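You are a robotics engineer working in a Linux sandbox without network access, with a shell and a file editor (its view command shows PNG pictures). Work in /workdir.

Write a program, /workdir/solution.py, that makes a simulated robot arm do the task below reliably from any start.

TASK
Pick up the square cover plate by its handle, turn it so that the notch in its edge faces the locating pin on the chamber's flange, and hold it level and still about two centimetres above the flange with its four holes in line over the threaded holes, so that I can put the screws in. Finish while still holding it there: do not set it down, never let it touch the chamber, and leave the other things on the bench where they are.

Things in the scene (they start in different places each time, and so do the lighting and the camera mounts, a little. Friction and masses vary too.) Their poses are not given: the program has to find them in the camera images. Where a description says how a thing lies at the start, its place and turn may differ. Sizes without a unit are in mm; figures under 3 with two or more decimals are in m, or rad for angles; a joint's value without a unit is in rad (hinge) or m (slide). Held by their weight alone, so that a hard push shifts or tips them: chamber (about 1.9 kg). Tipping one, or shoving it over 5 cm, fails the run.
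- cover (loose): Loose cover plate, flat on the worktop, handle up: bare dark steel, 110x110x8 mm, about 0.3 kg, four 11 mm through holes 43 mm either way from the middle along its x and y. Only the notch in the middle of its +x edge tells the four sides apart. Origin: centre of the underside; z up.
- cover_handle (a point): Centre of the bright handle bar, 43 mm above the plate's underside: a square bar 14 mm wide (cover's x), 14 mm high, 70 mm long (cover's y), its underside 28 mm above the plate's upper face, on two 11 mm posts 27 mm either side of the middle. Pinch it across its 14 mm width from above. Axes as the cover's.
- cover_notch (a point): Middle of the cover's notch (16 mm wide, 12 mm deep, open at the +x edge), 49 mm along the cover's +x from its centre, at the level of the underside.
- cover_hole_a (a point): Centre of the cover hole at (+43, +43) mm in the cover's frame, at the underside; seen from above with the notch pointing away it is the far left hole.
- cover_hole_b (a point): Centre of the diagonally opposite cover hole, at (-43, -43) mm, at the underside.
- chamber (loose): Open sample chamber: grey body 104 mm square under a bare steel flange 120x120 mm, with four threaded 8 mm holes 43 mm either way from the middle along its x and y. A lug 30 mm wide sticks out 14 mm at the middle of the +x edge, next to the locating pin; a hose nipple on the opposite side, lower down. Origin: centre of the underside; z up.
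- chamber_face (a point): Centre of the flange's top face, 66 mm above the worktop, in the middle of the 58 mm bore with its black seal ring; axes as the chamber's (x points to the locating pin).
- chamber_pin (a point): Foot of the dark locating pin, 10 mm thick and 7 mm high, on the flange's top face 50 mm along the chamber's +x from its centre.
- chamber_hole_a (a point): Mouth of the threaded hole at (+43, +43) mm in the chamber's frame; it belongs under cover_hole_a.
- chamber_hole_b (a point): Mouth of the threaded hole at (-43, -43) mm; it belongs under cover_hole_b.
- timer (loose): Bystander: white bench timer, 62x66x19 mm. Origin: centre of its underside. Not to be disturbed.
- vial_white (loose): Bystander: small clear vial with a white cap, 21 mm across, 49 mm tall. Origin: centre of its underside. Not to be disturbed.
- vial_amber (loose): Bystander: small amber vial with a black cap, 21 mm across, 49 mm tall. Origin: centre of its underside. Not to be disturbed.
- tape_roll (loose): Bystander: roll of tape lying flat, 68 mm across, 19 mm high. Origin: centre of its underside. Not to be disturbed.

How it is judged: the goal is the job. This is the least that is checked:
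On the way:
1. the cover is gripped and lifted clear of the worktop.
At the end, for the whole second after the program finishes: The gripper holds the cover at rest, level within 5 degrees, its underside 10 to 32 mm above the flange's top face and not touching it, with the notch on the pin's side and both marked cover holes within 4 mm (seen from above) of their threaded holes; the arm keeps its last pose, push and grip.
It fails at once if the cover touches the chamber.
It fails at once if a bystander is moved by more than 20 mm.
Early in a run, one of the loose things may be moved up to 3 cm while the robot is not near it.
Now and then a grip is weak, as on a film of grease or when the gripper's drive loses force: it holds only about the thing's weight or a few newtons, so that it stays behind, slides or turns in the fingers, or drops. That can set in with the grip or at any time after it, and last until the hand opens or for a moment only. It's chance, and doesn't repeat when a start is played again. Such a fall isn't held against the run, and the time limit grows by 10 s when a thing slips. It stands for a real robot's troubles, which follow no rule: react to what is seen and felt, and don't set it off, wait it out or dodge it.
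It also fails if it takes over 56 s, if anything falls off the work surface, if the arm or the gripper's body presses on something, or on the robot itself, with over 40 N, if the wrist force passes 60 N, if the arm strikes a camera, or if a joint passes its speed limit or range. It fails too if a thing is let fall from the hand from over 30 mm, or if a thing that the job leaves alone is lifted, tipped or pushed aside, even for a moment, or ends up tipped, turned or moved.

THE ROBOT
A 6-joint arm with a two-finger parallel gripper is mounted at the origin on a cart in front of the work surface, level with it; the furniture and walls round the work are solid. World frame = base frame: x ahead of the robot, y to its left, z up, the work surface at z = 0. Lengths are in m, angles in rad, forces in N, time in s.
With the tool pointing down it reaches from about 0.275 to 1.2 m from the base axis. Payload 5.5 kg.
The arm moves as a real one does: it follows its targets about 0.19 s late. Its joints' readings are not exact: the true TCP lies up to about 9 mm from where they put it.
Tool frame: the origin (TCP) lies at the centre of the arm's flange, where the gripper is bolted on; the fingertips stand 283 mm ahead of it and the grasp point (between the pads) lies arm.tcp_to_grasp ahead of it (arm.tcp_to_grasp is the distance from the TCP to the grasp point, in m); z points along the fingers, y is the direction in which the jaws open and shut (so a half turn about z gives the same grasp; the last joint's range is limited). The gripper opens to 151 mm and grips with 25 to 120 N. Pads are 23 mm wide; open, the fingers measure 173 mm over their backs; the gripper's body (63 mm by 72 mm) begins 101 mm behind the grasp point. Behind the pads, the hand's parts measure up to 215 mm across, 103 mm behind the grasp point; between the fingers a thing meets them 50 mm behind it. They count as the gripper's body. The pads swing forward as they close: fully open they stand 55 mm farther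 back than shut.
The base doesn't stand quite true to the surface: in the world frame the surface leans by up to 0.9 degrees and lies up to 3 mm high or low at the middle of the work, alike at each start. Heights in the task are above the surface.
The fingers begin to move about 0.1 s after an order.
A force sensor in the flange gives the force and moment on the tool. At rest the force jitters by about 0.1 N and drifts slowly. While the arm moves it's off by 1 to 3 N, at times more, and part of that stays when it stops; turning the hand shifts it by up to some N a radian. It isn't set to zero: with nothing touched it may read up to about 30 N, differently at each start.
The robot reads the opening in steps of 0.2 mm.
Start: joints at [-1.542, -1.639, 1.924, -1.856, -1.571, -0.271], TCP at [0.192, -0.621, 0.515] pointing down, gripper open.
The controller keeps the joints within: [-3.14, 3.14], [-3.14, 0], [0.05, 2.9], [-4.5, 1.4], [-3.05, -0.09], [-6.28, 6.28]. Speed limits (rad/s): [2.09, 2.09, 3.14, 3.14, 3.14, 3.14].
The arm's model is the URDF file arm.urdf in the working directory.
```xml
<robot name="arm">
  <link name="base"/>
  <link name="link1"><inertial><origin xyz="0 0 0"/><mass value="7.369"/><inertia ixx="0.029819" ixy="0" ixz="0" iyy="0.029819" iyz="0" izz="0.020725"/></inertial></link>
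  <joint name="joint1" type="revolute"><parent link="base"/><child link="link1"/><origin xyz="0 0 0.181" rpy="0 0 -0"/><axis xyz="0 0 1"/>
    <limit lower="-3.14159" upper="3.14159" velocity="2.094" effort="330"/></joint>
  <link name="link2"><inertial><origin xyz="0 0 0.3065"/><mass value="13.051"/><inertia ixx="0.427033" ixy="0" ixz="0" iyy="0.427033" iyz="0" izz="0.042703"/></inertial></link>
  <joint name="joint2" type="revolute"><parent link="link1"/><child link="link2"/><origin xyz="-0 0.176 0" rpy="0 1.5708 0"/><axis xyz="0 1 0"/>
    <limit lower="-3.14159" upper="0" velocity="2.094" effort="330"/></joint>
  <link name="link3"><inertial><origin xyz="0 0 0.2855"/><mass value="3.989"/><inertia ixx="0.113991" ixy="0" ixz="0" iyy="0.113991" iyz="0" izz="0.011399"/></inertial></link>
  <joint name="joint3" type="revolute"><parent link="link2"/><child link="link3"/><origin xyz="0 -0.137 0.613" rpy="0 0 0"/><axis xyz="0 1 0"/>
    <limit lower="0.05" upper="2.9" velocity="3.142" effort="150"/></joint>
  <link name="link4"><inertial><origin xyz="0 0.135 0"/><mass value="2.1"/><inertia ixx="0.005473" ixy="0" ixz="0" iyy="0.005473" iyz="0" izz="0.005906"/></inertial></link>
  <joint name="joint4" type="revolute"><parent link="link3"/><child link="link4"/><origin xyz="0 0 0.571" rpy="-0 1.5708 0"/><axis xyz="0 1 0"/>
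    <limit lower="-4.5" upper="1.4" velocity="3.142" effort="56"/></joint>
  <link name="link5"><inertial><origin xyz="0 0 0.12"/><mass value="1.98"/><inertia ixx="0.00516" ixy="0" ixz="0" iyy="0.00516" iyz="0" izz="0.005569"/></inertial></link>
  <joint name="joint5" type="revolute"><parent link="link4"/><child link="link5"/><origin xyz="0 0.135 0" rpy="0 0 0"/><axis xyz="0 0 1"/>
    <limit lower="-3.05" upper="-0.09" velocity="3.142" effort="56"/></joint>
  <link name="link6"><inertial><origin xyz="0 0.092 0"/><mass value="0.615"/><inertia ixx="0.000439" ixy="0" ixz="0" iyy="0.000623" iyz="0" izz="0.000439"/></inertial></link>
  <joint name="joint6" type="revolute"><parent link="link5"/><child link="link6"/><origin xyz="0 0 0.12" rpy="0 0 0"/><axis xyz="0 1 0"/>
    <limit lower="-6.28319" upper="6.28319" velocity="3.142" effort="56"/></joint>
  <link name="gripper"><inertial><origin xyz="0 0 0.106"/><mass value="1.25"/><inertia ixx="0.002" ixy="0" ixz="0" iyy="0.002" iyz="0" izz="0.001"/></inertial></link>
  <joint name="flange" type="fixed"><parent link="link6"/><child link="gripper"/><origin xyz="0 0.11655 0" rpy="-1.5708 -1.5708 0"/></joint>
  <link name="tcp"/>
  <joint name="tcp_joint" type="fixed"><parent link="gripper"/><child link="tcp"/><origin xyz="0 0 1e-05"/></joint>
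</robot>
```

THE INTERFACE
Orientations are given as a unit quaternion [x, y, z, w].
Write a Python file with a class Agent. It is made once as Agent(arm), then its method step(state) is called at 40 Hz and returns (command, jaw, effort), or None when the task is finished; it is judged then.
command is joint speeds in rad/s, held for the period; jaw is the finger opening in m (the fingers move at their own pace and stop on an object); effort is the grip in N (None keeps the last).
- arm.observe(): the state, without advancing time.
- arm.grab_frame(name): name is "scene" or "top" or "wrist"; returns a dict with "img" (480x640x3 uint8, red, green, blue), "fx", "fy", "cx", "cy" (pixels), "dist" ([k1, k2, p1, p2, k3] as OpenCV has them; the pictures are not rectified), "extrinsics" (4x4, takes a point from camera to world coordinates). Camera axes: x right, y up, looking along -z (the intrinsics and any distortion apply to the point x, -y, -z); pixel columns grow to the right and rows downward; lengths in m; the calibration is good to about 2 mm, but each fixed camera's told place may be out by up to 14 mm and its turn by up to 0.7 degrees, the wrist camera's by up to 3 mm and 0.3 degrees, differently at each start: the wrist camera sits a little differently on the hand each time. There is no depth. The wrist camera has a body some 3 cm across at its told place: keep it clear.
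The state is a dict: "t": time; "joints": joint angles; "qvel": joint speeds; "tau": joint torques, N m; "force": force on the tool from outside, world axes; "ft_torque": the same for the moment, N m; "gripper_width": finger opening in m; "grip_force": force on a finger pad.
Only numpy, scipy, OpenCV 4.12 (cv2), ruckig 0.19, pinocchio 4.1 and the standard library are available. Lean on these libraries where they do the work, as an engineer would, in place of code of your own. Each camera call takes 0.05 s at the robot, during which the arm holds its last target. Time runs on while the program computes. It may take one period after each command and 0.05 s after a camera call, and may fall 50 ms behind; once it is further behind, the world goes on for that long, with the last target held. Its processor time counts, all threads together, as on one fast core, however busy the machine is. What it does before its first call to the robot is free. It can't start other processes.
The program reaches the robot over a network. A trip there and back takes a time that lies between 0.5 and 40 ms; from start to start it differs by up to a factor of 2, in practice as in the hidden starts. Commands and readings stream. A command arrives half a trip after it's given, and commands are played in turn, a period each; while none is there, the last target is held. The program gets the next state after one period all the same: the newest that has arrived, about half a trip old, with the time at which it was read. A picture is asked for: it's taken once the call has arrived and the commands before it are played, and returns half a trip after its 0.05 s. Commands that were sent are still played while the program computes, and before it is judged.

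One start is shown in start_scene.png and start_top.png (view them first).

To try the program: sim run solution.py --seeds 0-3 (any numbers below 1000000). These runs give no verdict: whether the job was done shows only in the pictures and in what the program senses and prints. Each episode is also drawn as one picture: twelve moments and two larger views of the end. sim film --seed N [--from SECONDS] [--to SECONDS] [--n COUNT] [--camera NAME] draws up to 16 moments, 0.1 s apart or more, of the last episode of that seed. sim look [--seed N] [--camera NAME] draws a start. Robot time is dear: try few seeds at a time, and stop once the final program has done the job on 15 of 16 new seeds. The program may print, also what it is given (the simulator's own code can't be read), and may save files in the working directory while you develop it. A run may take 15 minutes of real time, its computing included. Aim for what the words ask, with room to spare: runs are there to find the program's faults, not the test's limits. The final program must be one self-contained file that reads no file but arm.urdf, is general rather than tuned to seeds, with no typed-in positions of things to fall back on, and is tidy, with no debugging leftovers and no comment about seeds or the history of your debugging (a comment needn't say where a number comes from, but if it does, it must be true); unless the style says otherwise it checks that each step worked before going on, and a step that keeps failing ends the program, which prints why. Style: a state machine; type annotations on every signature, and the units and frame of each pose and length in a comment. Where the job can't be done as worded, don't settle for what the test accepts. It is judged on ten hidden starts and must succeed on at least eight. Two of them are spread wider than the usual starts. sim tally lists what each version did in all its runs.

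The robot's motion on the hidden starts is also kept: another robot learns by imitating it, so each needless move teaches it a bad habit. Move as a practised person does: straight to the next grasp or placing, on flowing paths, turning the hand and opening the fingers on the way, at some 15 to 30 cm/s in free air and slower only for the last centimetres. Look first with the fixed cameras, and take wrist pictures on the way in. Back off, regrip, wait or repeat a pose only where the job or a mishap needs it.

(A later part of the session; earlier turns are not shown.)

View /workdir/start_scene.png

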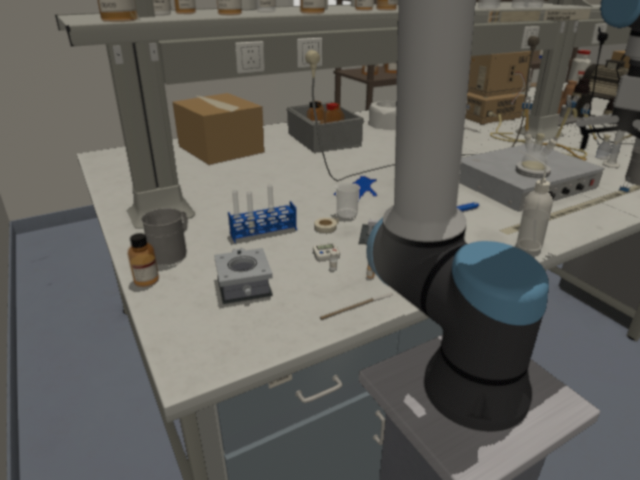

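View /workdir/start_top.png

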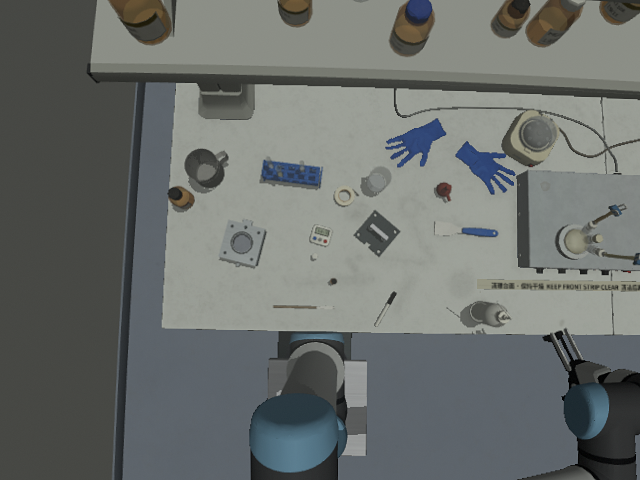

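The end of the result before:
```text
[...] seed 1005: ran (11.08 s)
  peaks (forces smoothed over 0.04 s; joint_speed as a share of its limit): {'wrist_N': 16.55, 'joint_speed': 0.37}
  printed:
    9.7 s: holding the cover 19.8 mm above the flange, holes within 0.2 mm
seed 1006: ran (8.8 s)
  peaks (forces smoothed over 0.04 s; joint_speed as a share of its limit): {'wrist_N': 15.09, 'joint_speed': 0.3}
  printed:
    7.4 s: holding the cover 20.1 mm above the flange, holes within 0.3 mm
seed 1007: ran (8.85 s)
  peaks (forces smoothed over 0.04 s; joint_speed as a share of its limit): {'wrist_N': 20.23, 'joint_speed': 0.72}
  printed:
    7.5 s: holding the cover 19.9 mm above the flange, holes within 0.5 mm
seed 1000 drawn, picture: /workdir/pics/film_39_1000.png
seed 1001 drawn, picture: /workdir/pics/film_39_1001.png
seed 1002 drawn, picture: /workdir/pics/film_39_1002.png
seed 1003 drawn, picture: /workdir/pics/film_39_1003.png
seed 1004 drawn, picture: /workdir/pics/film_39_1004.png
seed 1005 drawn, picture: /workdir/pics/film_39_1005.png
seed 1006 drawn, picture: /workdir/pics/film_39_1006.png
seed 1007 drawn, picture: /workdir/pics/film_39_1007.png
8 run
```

```bash
cd /workdir; sim run solution.py --seeds 1008-1015 | grep -v drawn; grep -cE "^\s*$" solution.py; grep -E "^(def|class) " solution.py | cut -c1-24 | sort | uniq -d; python3 - <<'E'
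import cv2,glob,numpy as np
T=[];U=[]
for s in range(1000,1016):
    im=cv2.imread(glob.glob(f'pics/film_*_{s}.png')[0]); w=cv2.resize(im[785:945,160:410],None,fx=2,fy=2,interpolation=cv2.INTER_CUBIC); w=(255*(w/255.)**.7).astype('u1')
    cv2.putText(w,str(s),(5,20),0,.7,(0,0,255),2); T.append(w)
    U.append(cv2.resize(im[790:1000,750:1080],None,fx=1.5,fy=1.5,interpolation=cv2.INTER_CUBIC))
for n,X in (('m.png',T),('m2.png',U)): cv2.imwrite(n,np.vstack([np.hstack(X[i:i+4]) for i in range(0,16,4)]))
E
```

View /workdir/m.png

View /workdir/m2.png

```text
seed 1008: ran (9.19 s)
  peaks (forces smoothed over 0.04 s; joint_speed as a share of its limit): {'wrist_N': 17.85, 'joint_speed': 0.3}
  printed:
    7.8 s: holding the cover 19.9 mm above the flange, holes within 0.3 mm
seed 1009: ran (10.57 s)
  peaks (forces smoothed over 0.04 s; joint_speed as a share of its limit): {'wrist_N': 16.74, 'joint_speed': 0.46}
  printed:
    9.2 s: holding the cover 19.9 mm above the flange, holes within 0.4 mm
seed 1010: ran (9.02 s)
  peaks (forces smoothed over 0.04 s; joint_speed as a share of its limit): {'wrist_N': 15.34, 'joint_speed': 0.57}
  printed:
    7.7 s: holding the cover 20.0 mm above the flange, holes within 0.3 mm
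seed 1011: ran (9.37 s, 0.05 s of it while the program computed)
  peaks (forces smoothed over 0.04 s; joint_speed as a share of its limit): {'wrist_N': 18.53, 'joint_speed': 0.3}
  printed:
    8.0 s: holding the cover 19.6 mm above the flange, holes within 0.5 mm
seed 1012: ran (9.6 s)
  peaks (forces smoothed over 0.04 s; joint_speed as a share of its limit): {'wrist_N': 18.87, 'joint_speed': 0.33}
  printed:
    8.2 s: holding the cover 20.3 mm above the flange, holes within 0.3 mm
seed 1013: ran (13.66 s)
  peaks (forces smoothed over 0.04 s; joint_speed as a share of its limit): {'wrist_N': 15.58, 'joint_speed': 0.3}
  printed:
    5.5 s: the cover is out of the fingers
    12.3 s: holding the cover 20.0 mm above the flange, holes within 0.2 mm
seed 1014: ran (11.63 s)
  peaks (forces smoothed over 0.04 s; joint_speed as a share of its limit): {'wrist_N': 19.13, 'joint_speed': 0.44}
  printed:
    4.4 s: the grip has gone weak
    4.8 s: the cover is out of the fingers
    10.3 s: holding the cover 19.7 mm above the flange, holes within 0.4 mm
seed 1015: ran (12.39 s)
  peaks (forces smoothed over 0.04 s; joint_speed as a share of its limit): {'wrist_N': 21.84, 'joint_speed': 0.46}
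  printed:
    4.5 s: the grip has gone weak
    4.5 s: the cover is out of the fingers
    11.0 s: holding the cover 19.9 mm above the flange, holes within 0.4 mm
8 run
164
```

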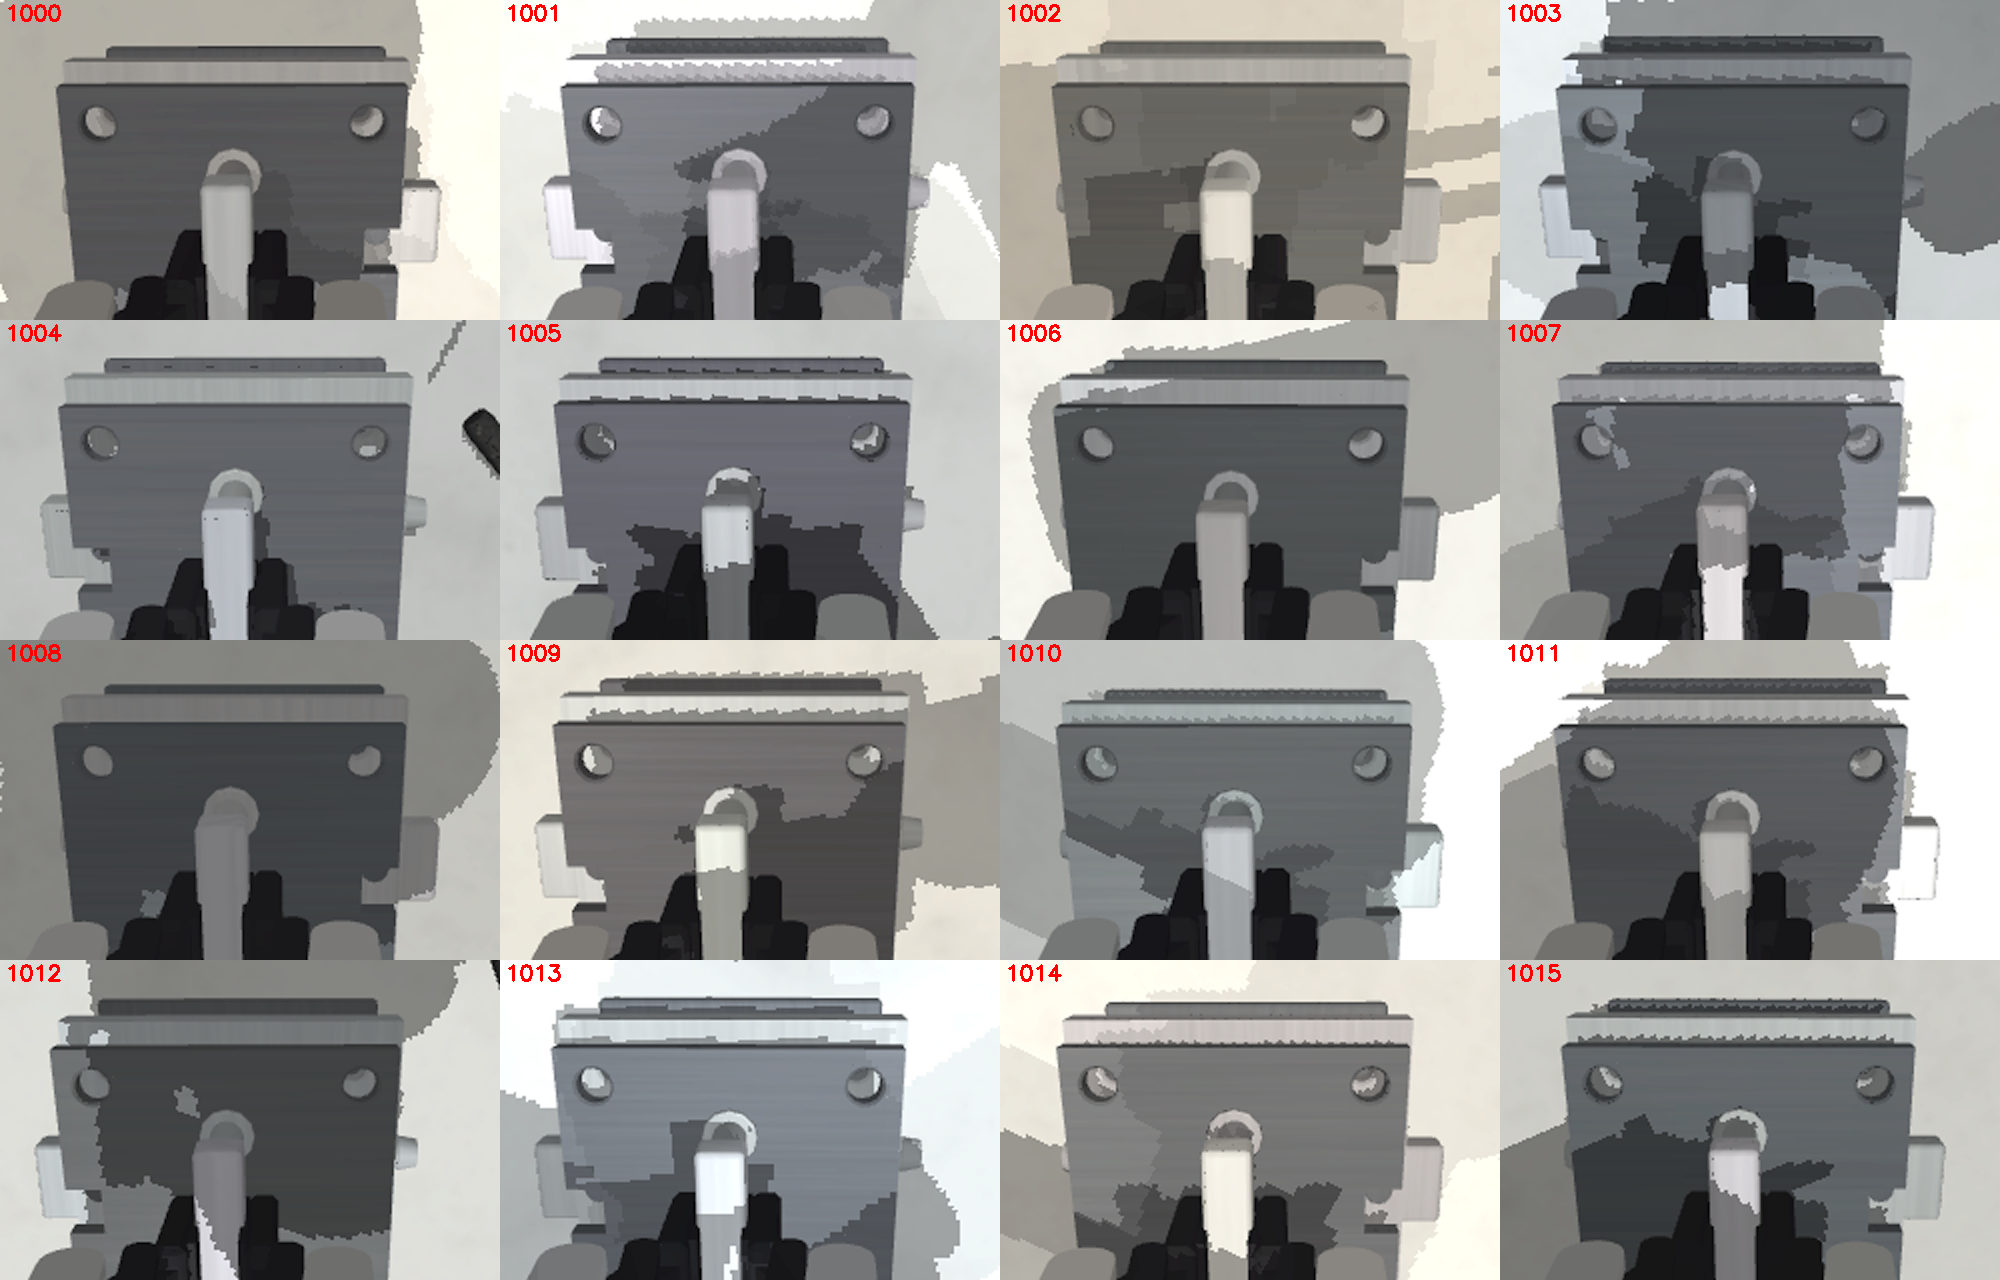

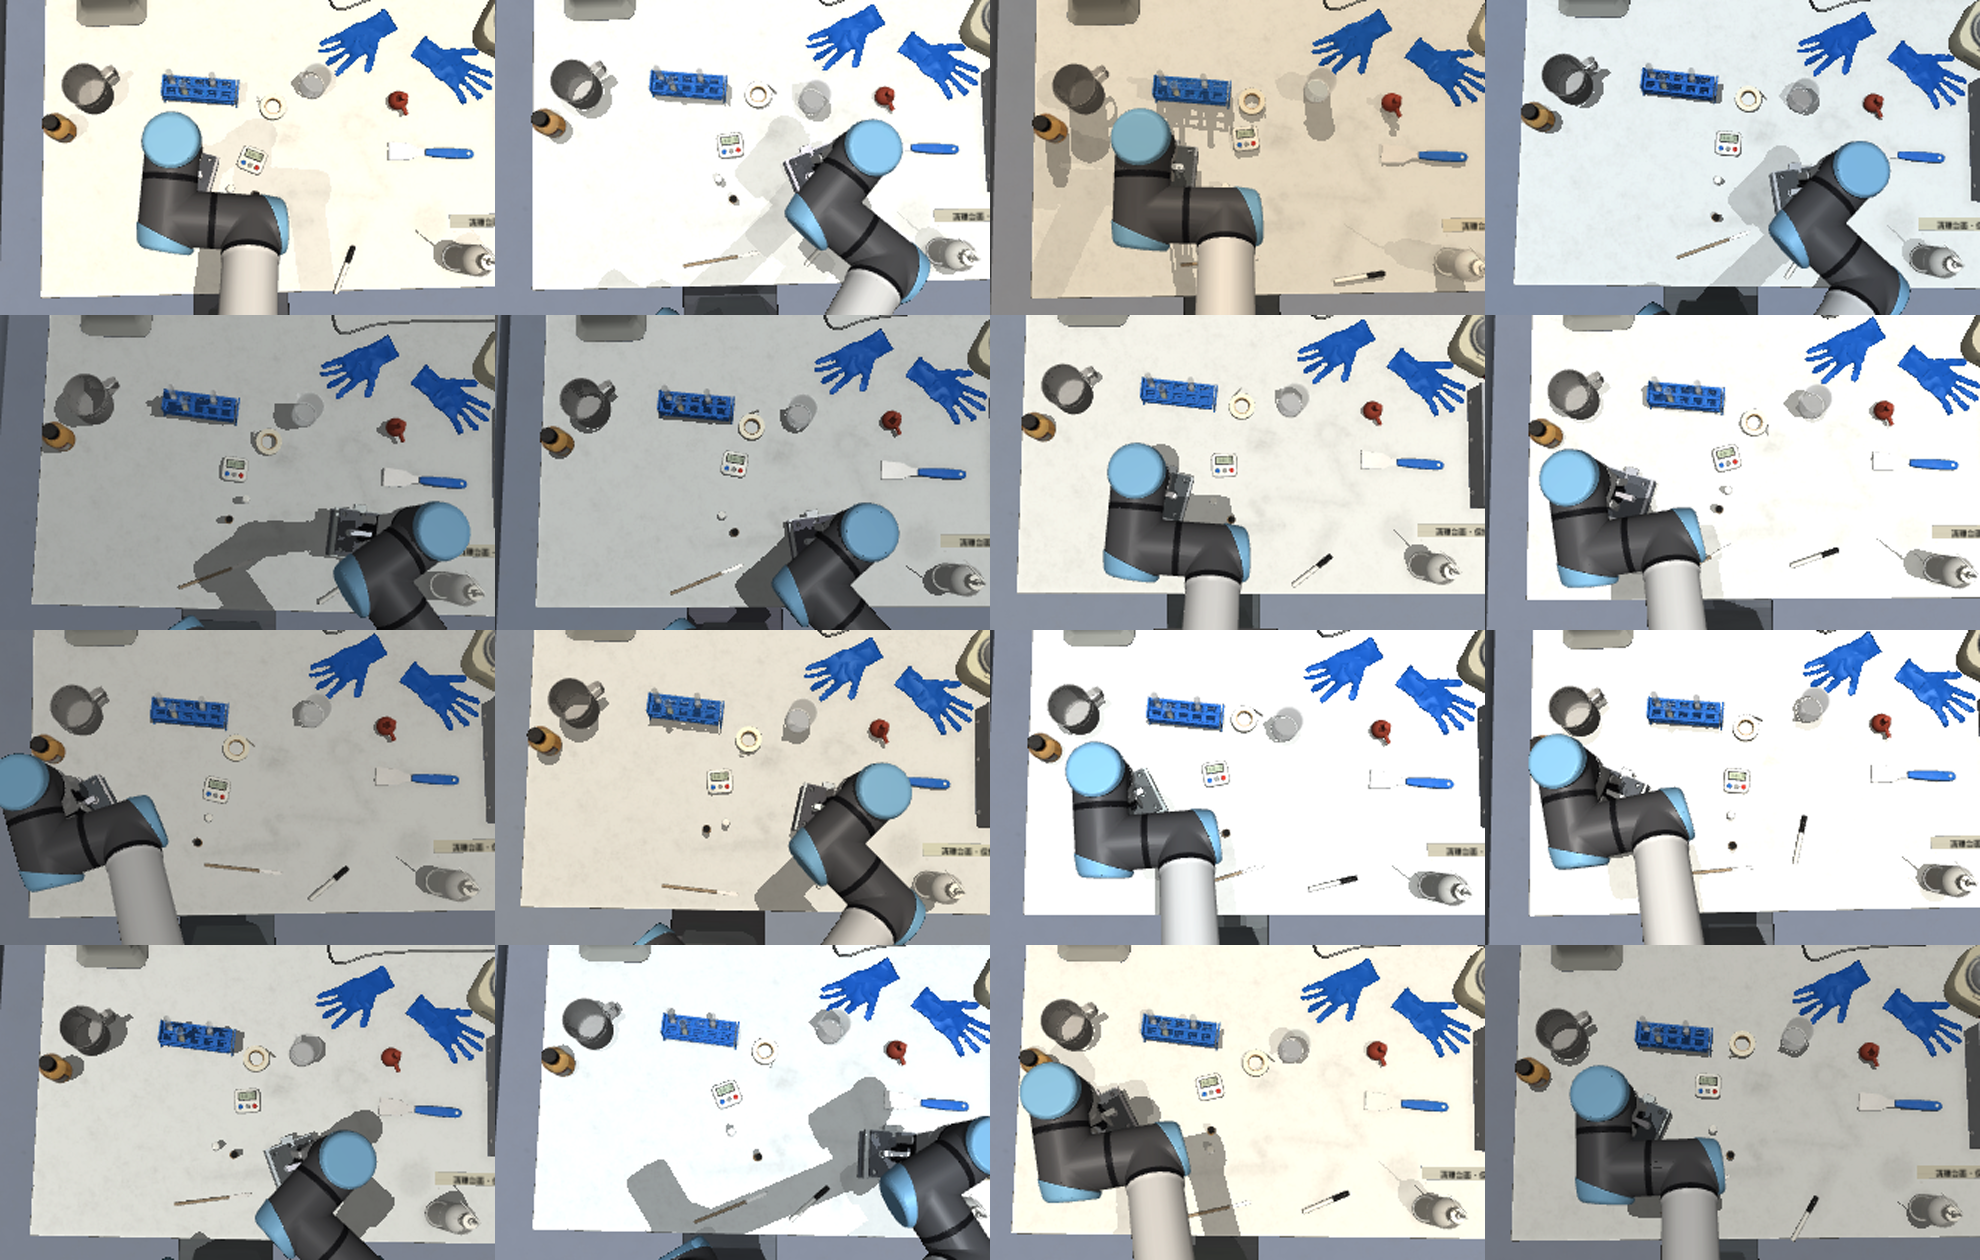

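```bash
cd /workdir; for a in "1013 4.7 7.5" "1014 3.9 6.7" "1015 3.7 6.5"; do set -- $a; sim film --seed $1 --from $2 --to $3 --n 8 --camera wrist; done; python3 -c "
import cv2,glob,numpy as np
cv2.imwrite('m.png',np.vstack([cv2.imread(sorted(glob.glob(f'pics/part_*_{s}.png'))[-1]) for s in (1013,1014,1015)]))"; sim tally
```

View /workdir/m.png

```text
picture: /workdir/pics/part_1_1013.png
picture: /workdir/pics/part_2_1014.png
picture: /workdir/pics/part_3_1015.png
version 1, dev/probe0.py: 2 runs, on seeds 1-2; peak wrist force 0 N, highest fall 0 mm, largest shift of a thing to be left alone 0 mm
version 2, dev/probe1.py: 1 runs, on seeds 1; peak wrist force 2 N, highest fall 0 mm, largest shift of a thing to be left alone 0 mm
version 3, dev/rec.py: 20 runs, on seeds 1-8,20-27,30-32; peak wrist force 18 N, highest fall 1 mm, largest shift of a thing to be left alone 0 mm
version 4, dev/inj.py: 6 runs, on seeds 9-11,33,35; peak wrist force 62 N, highest fall 90 mm, largest shift of a thing to be left alone 0 mm
version 5, dev/inj2.py: 1 runs, on seeds 34; peak wrist force 14 N, highest fall 98 mm, largest shift of a thing to be left alone 0 mm
version 6, dev/inj3.py: 1 runs, on seeds 36; peak wrist force 17 N, highest fall 8 mm, largest shift of a thing to be left alone 0 mm
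version 7, solution.py as it stands: 16 runs, on seeds 1000-1015; peak wrist force 22 N, highest fall 0 mm, largest shift of a thing to be left alone 0 mm
```

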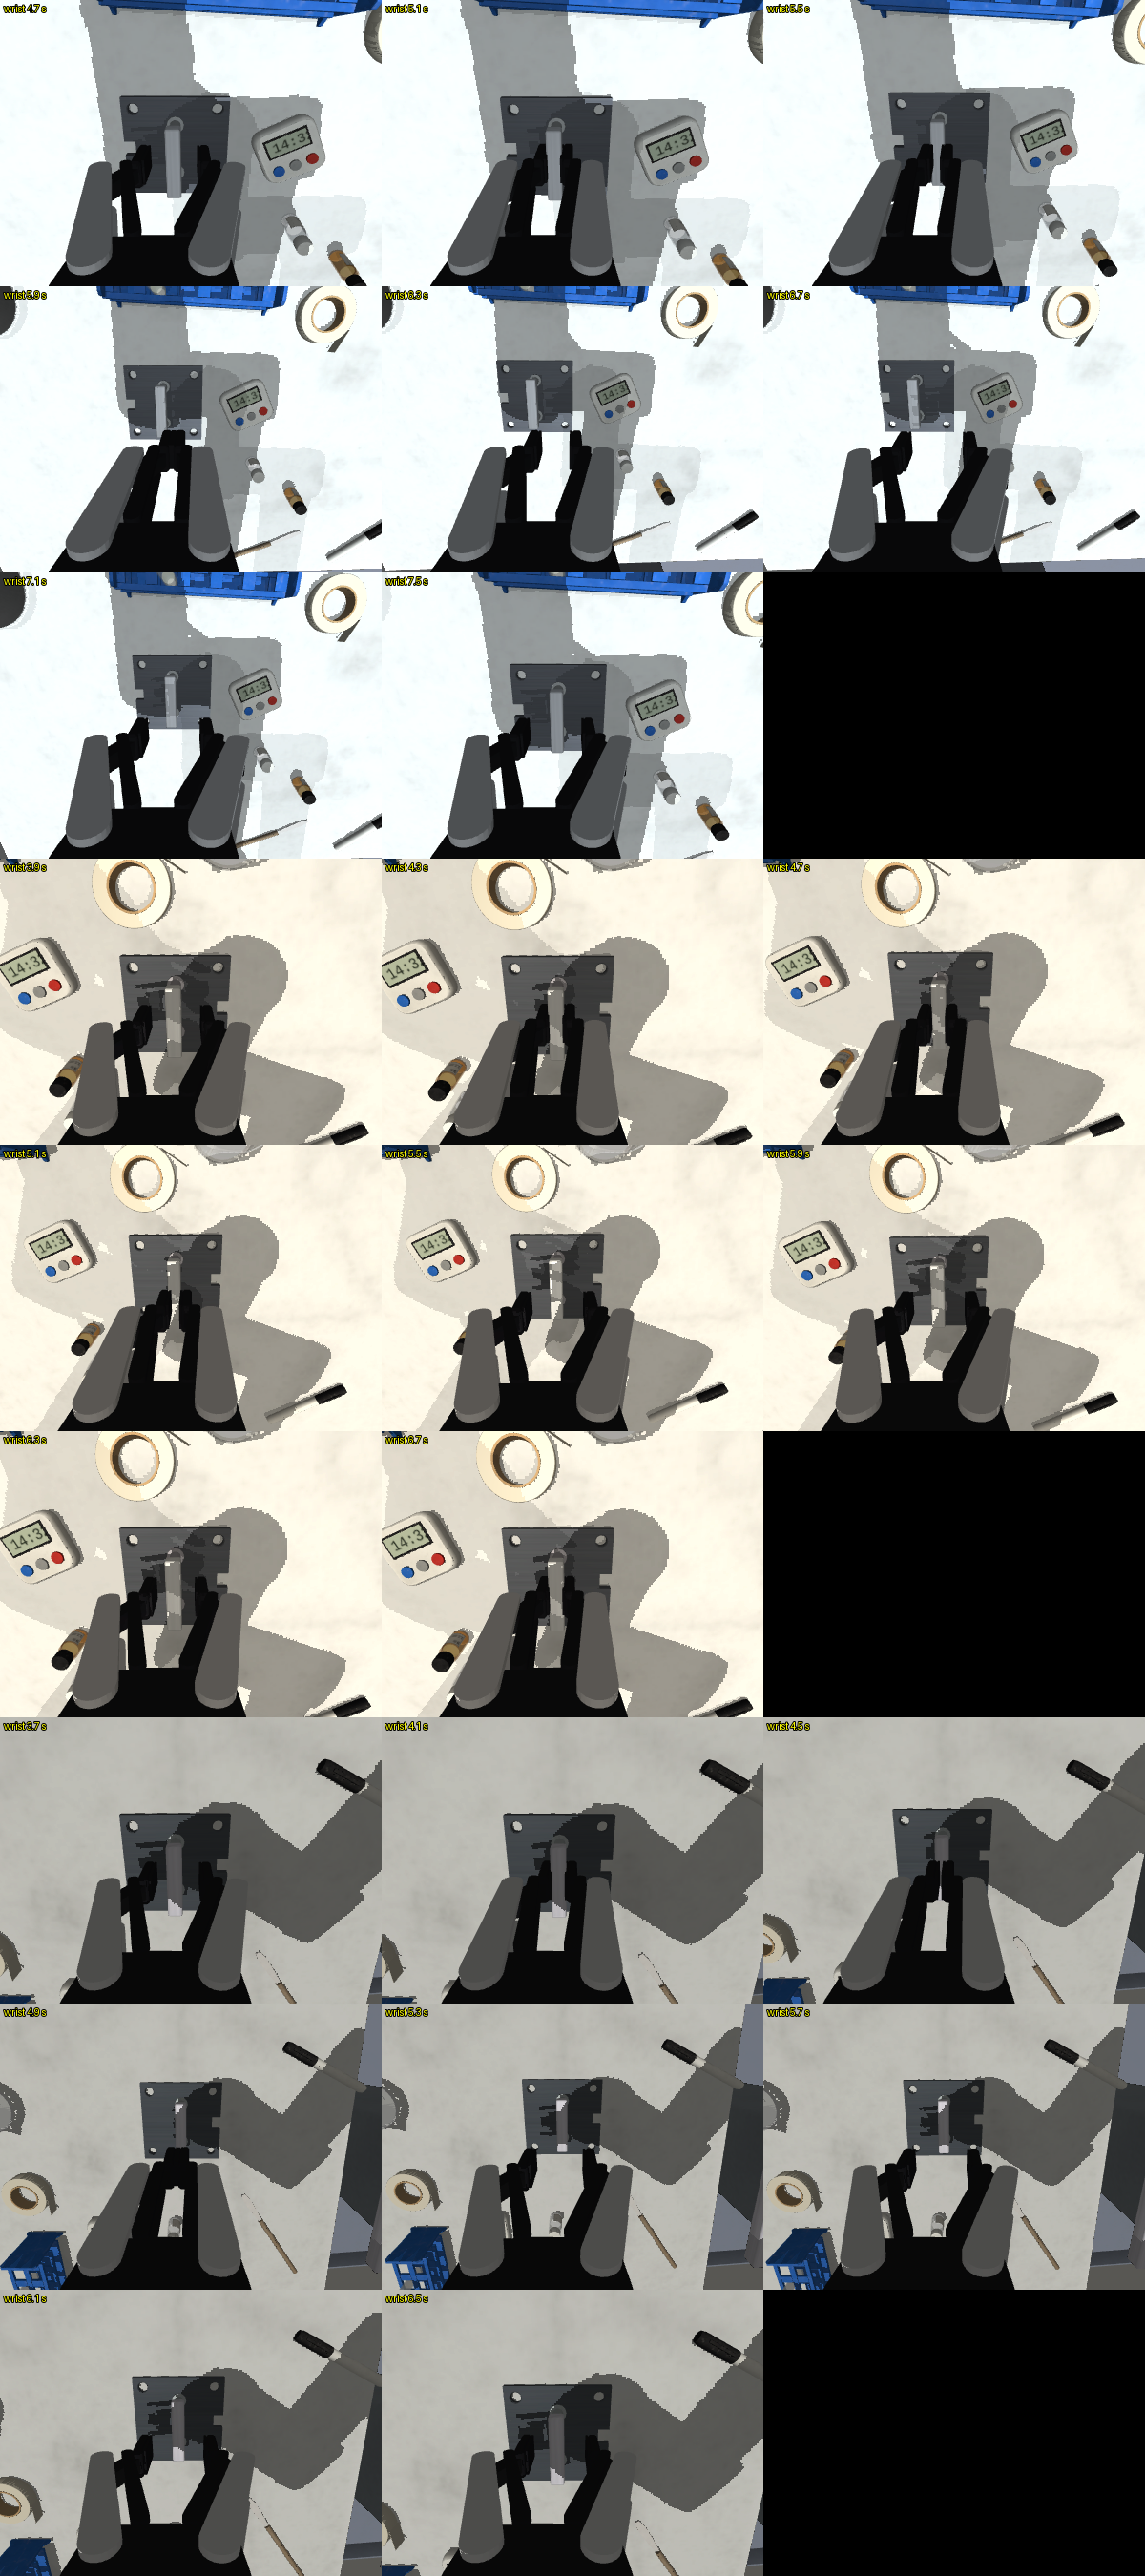

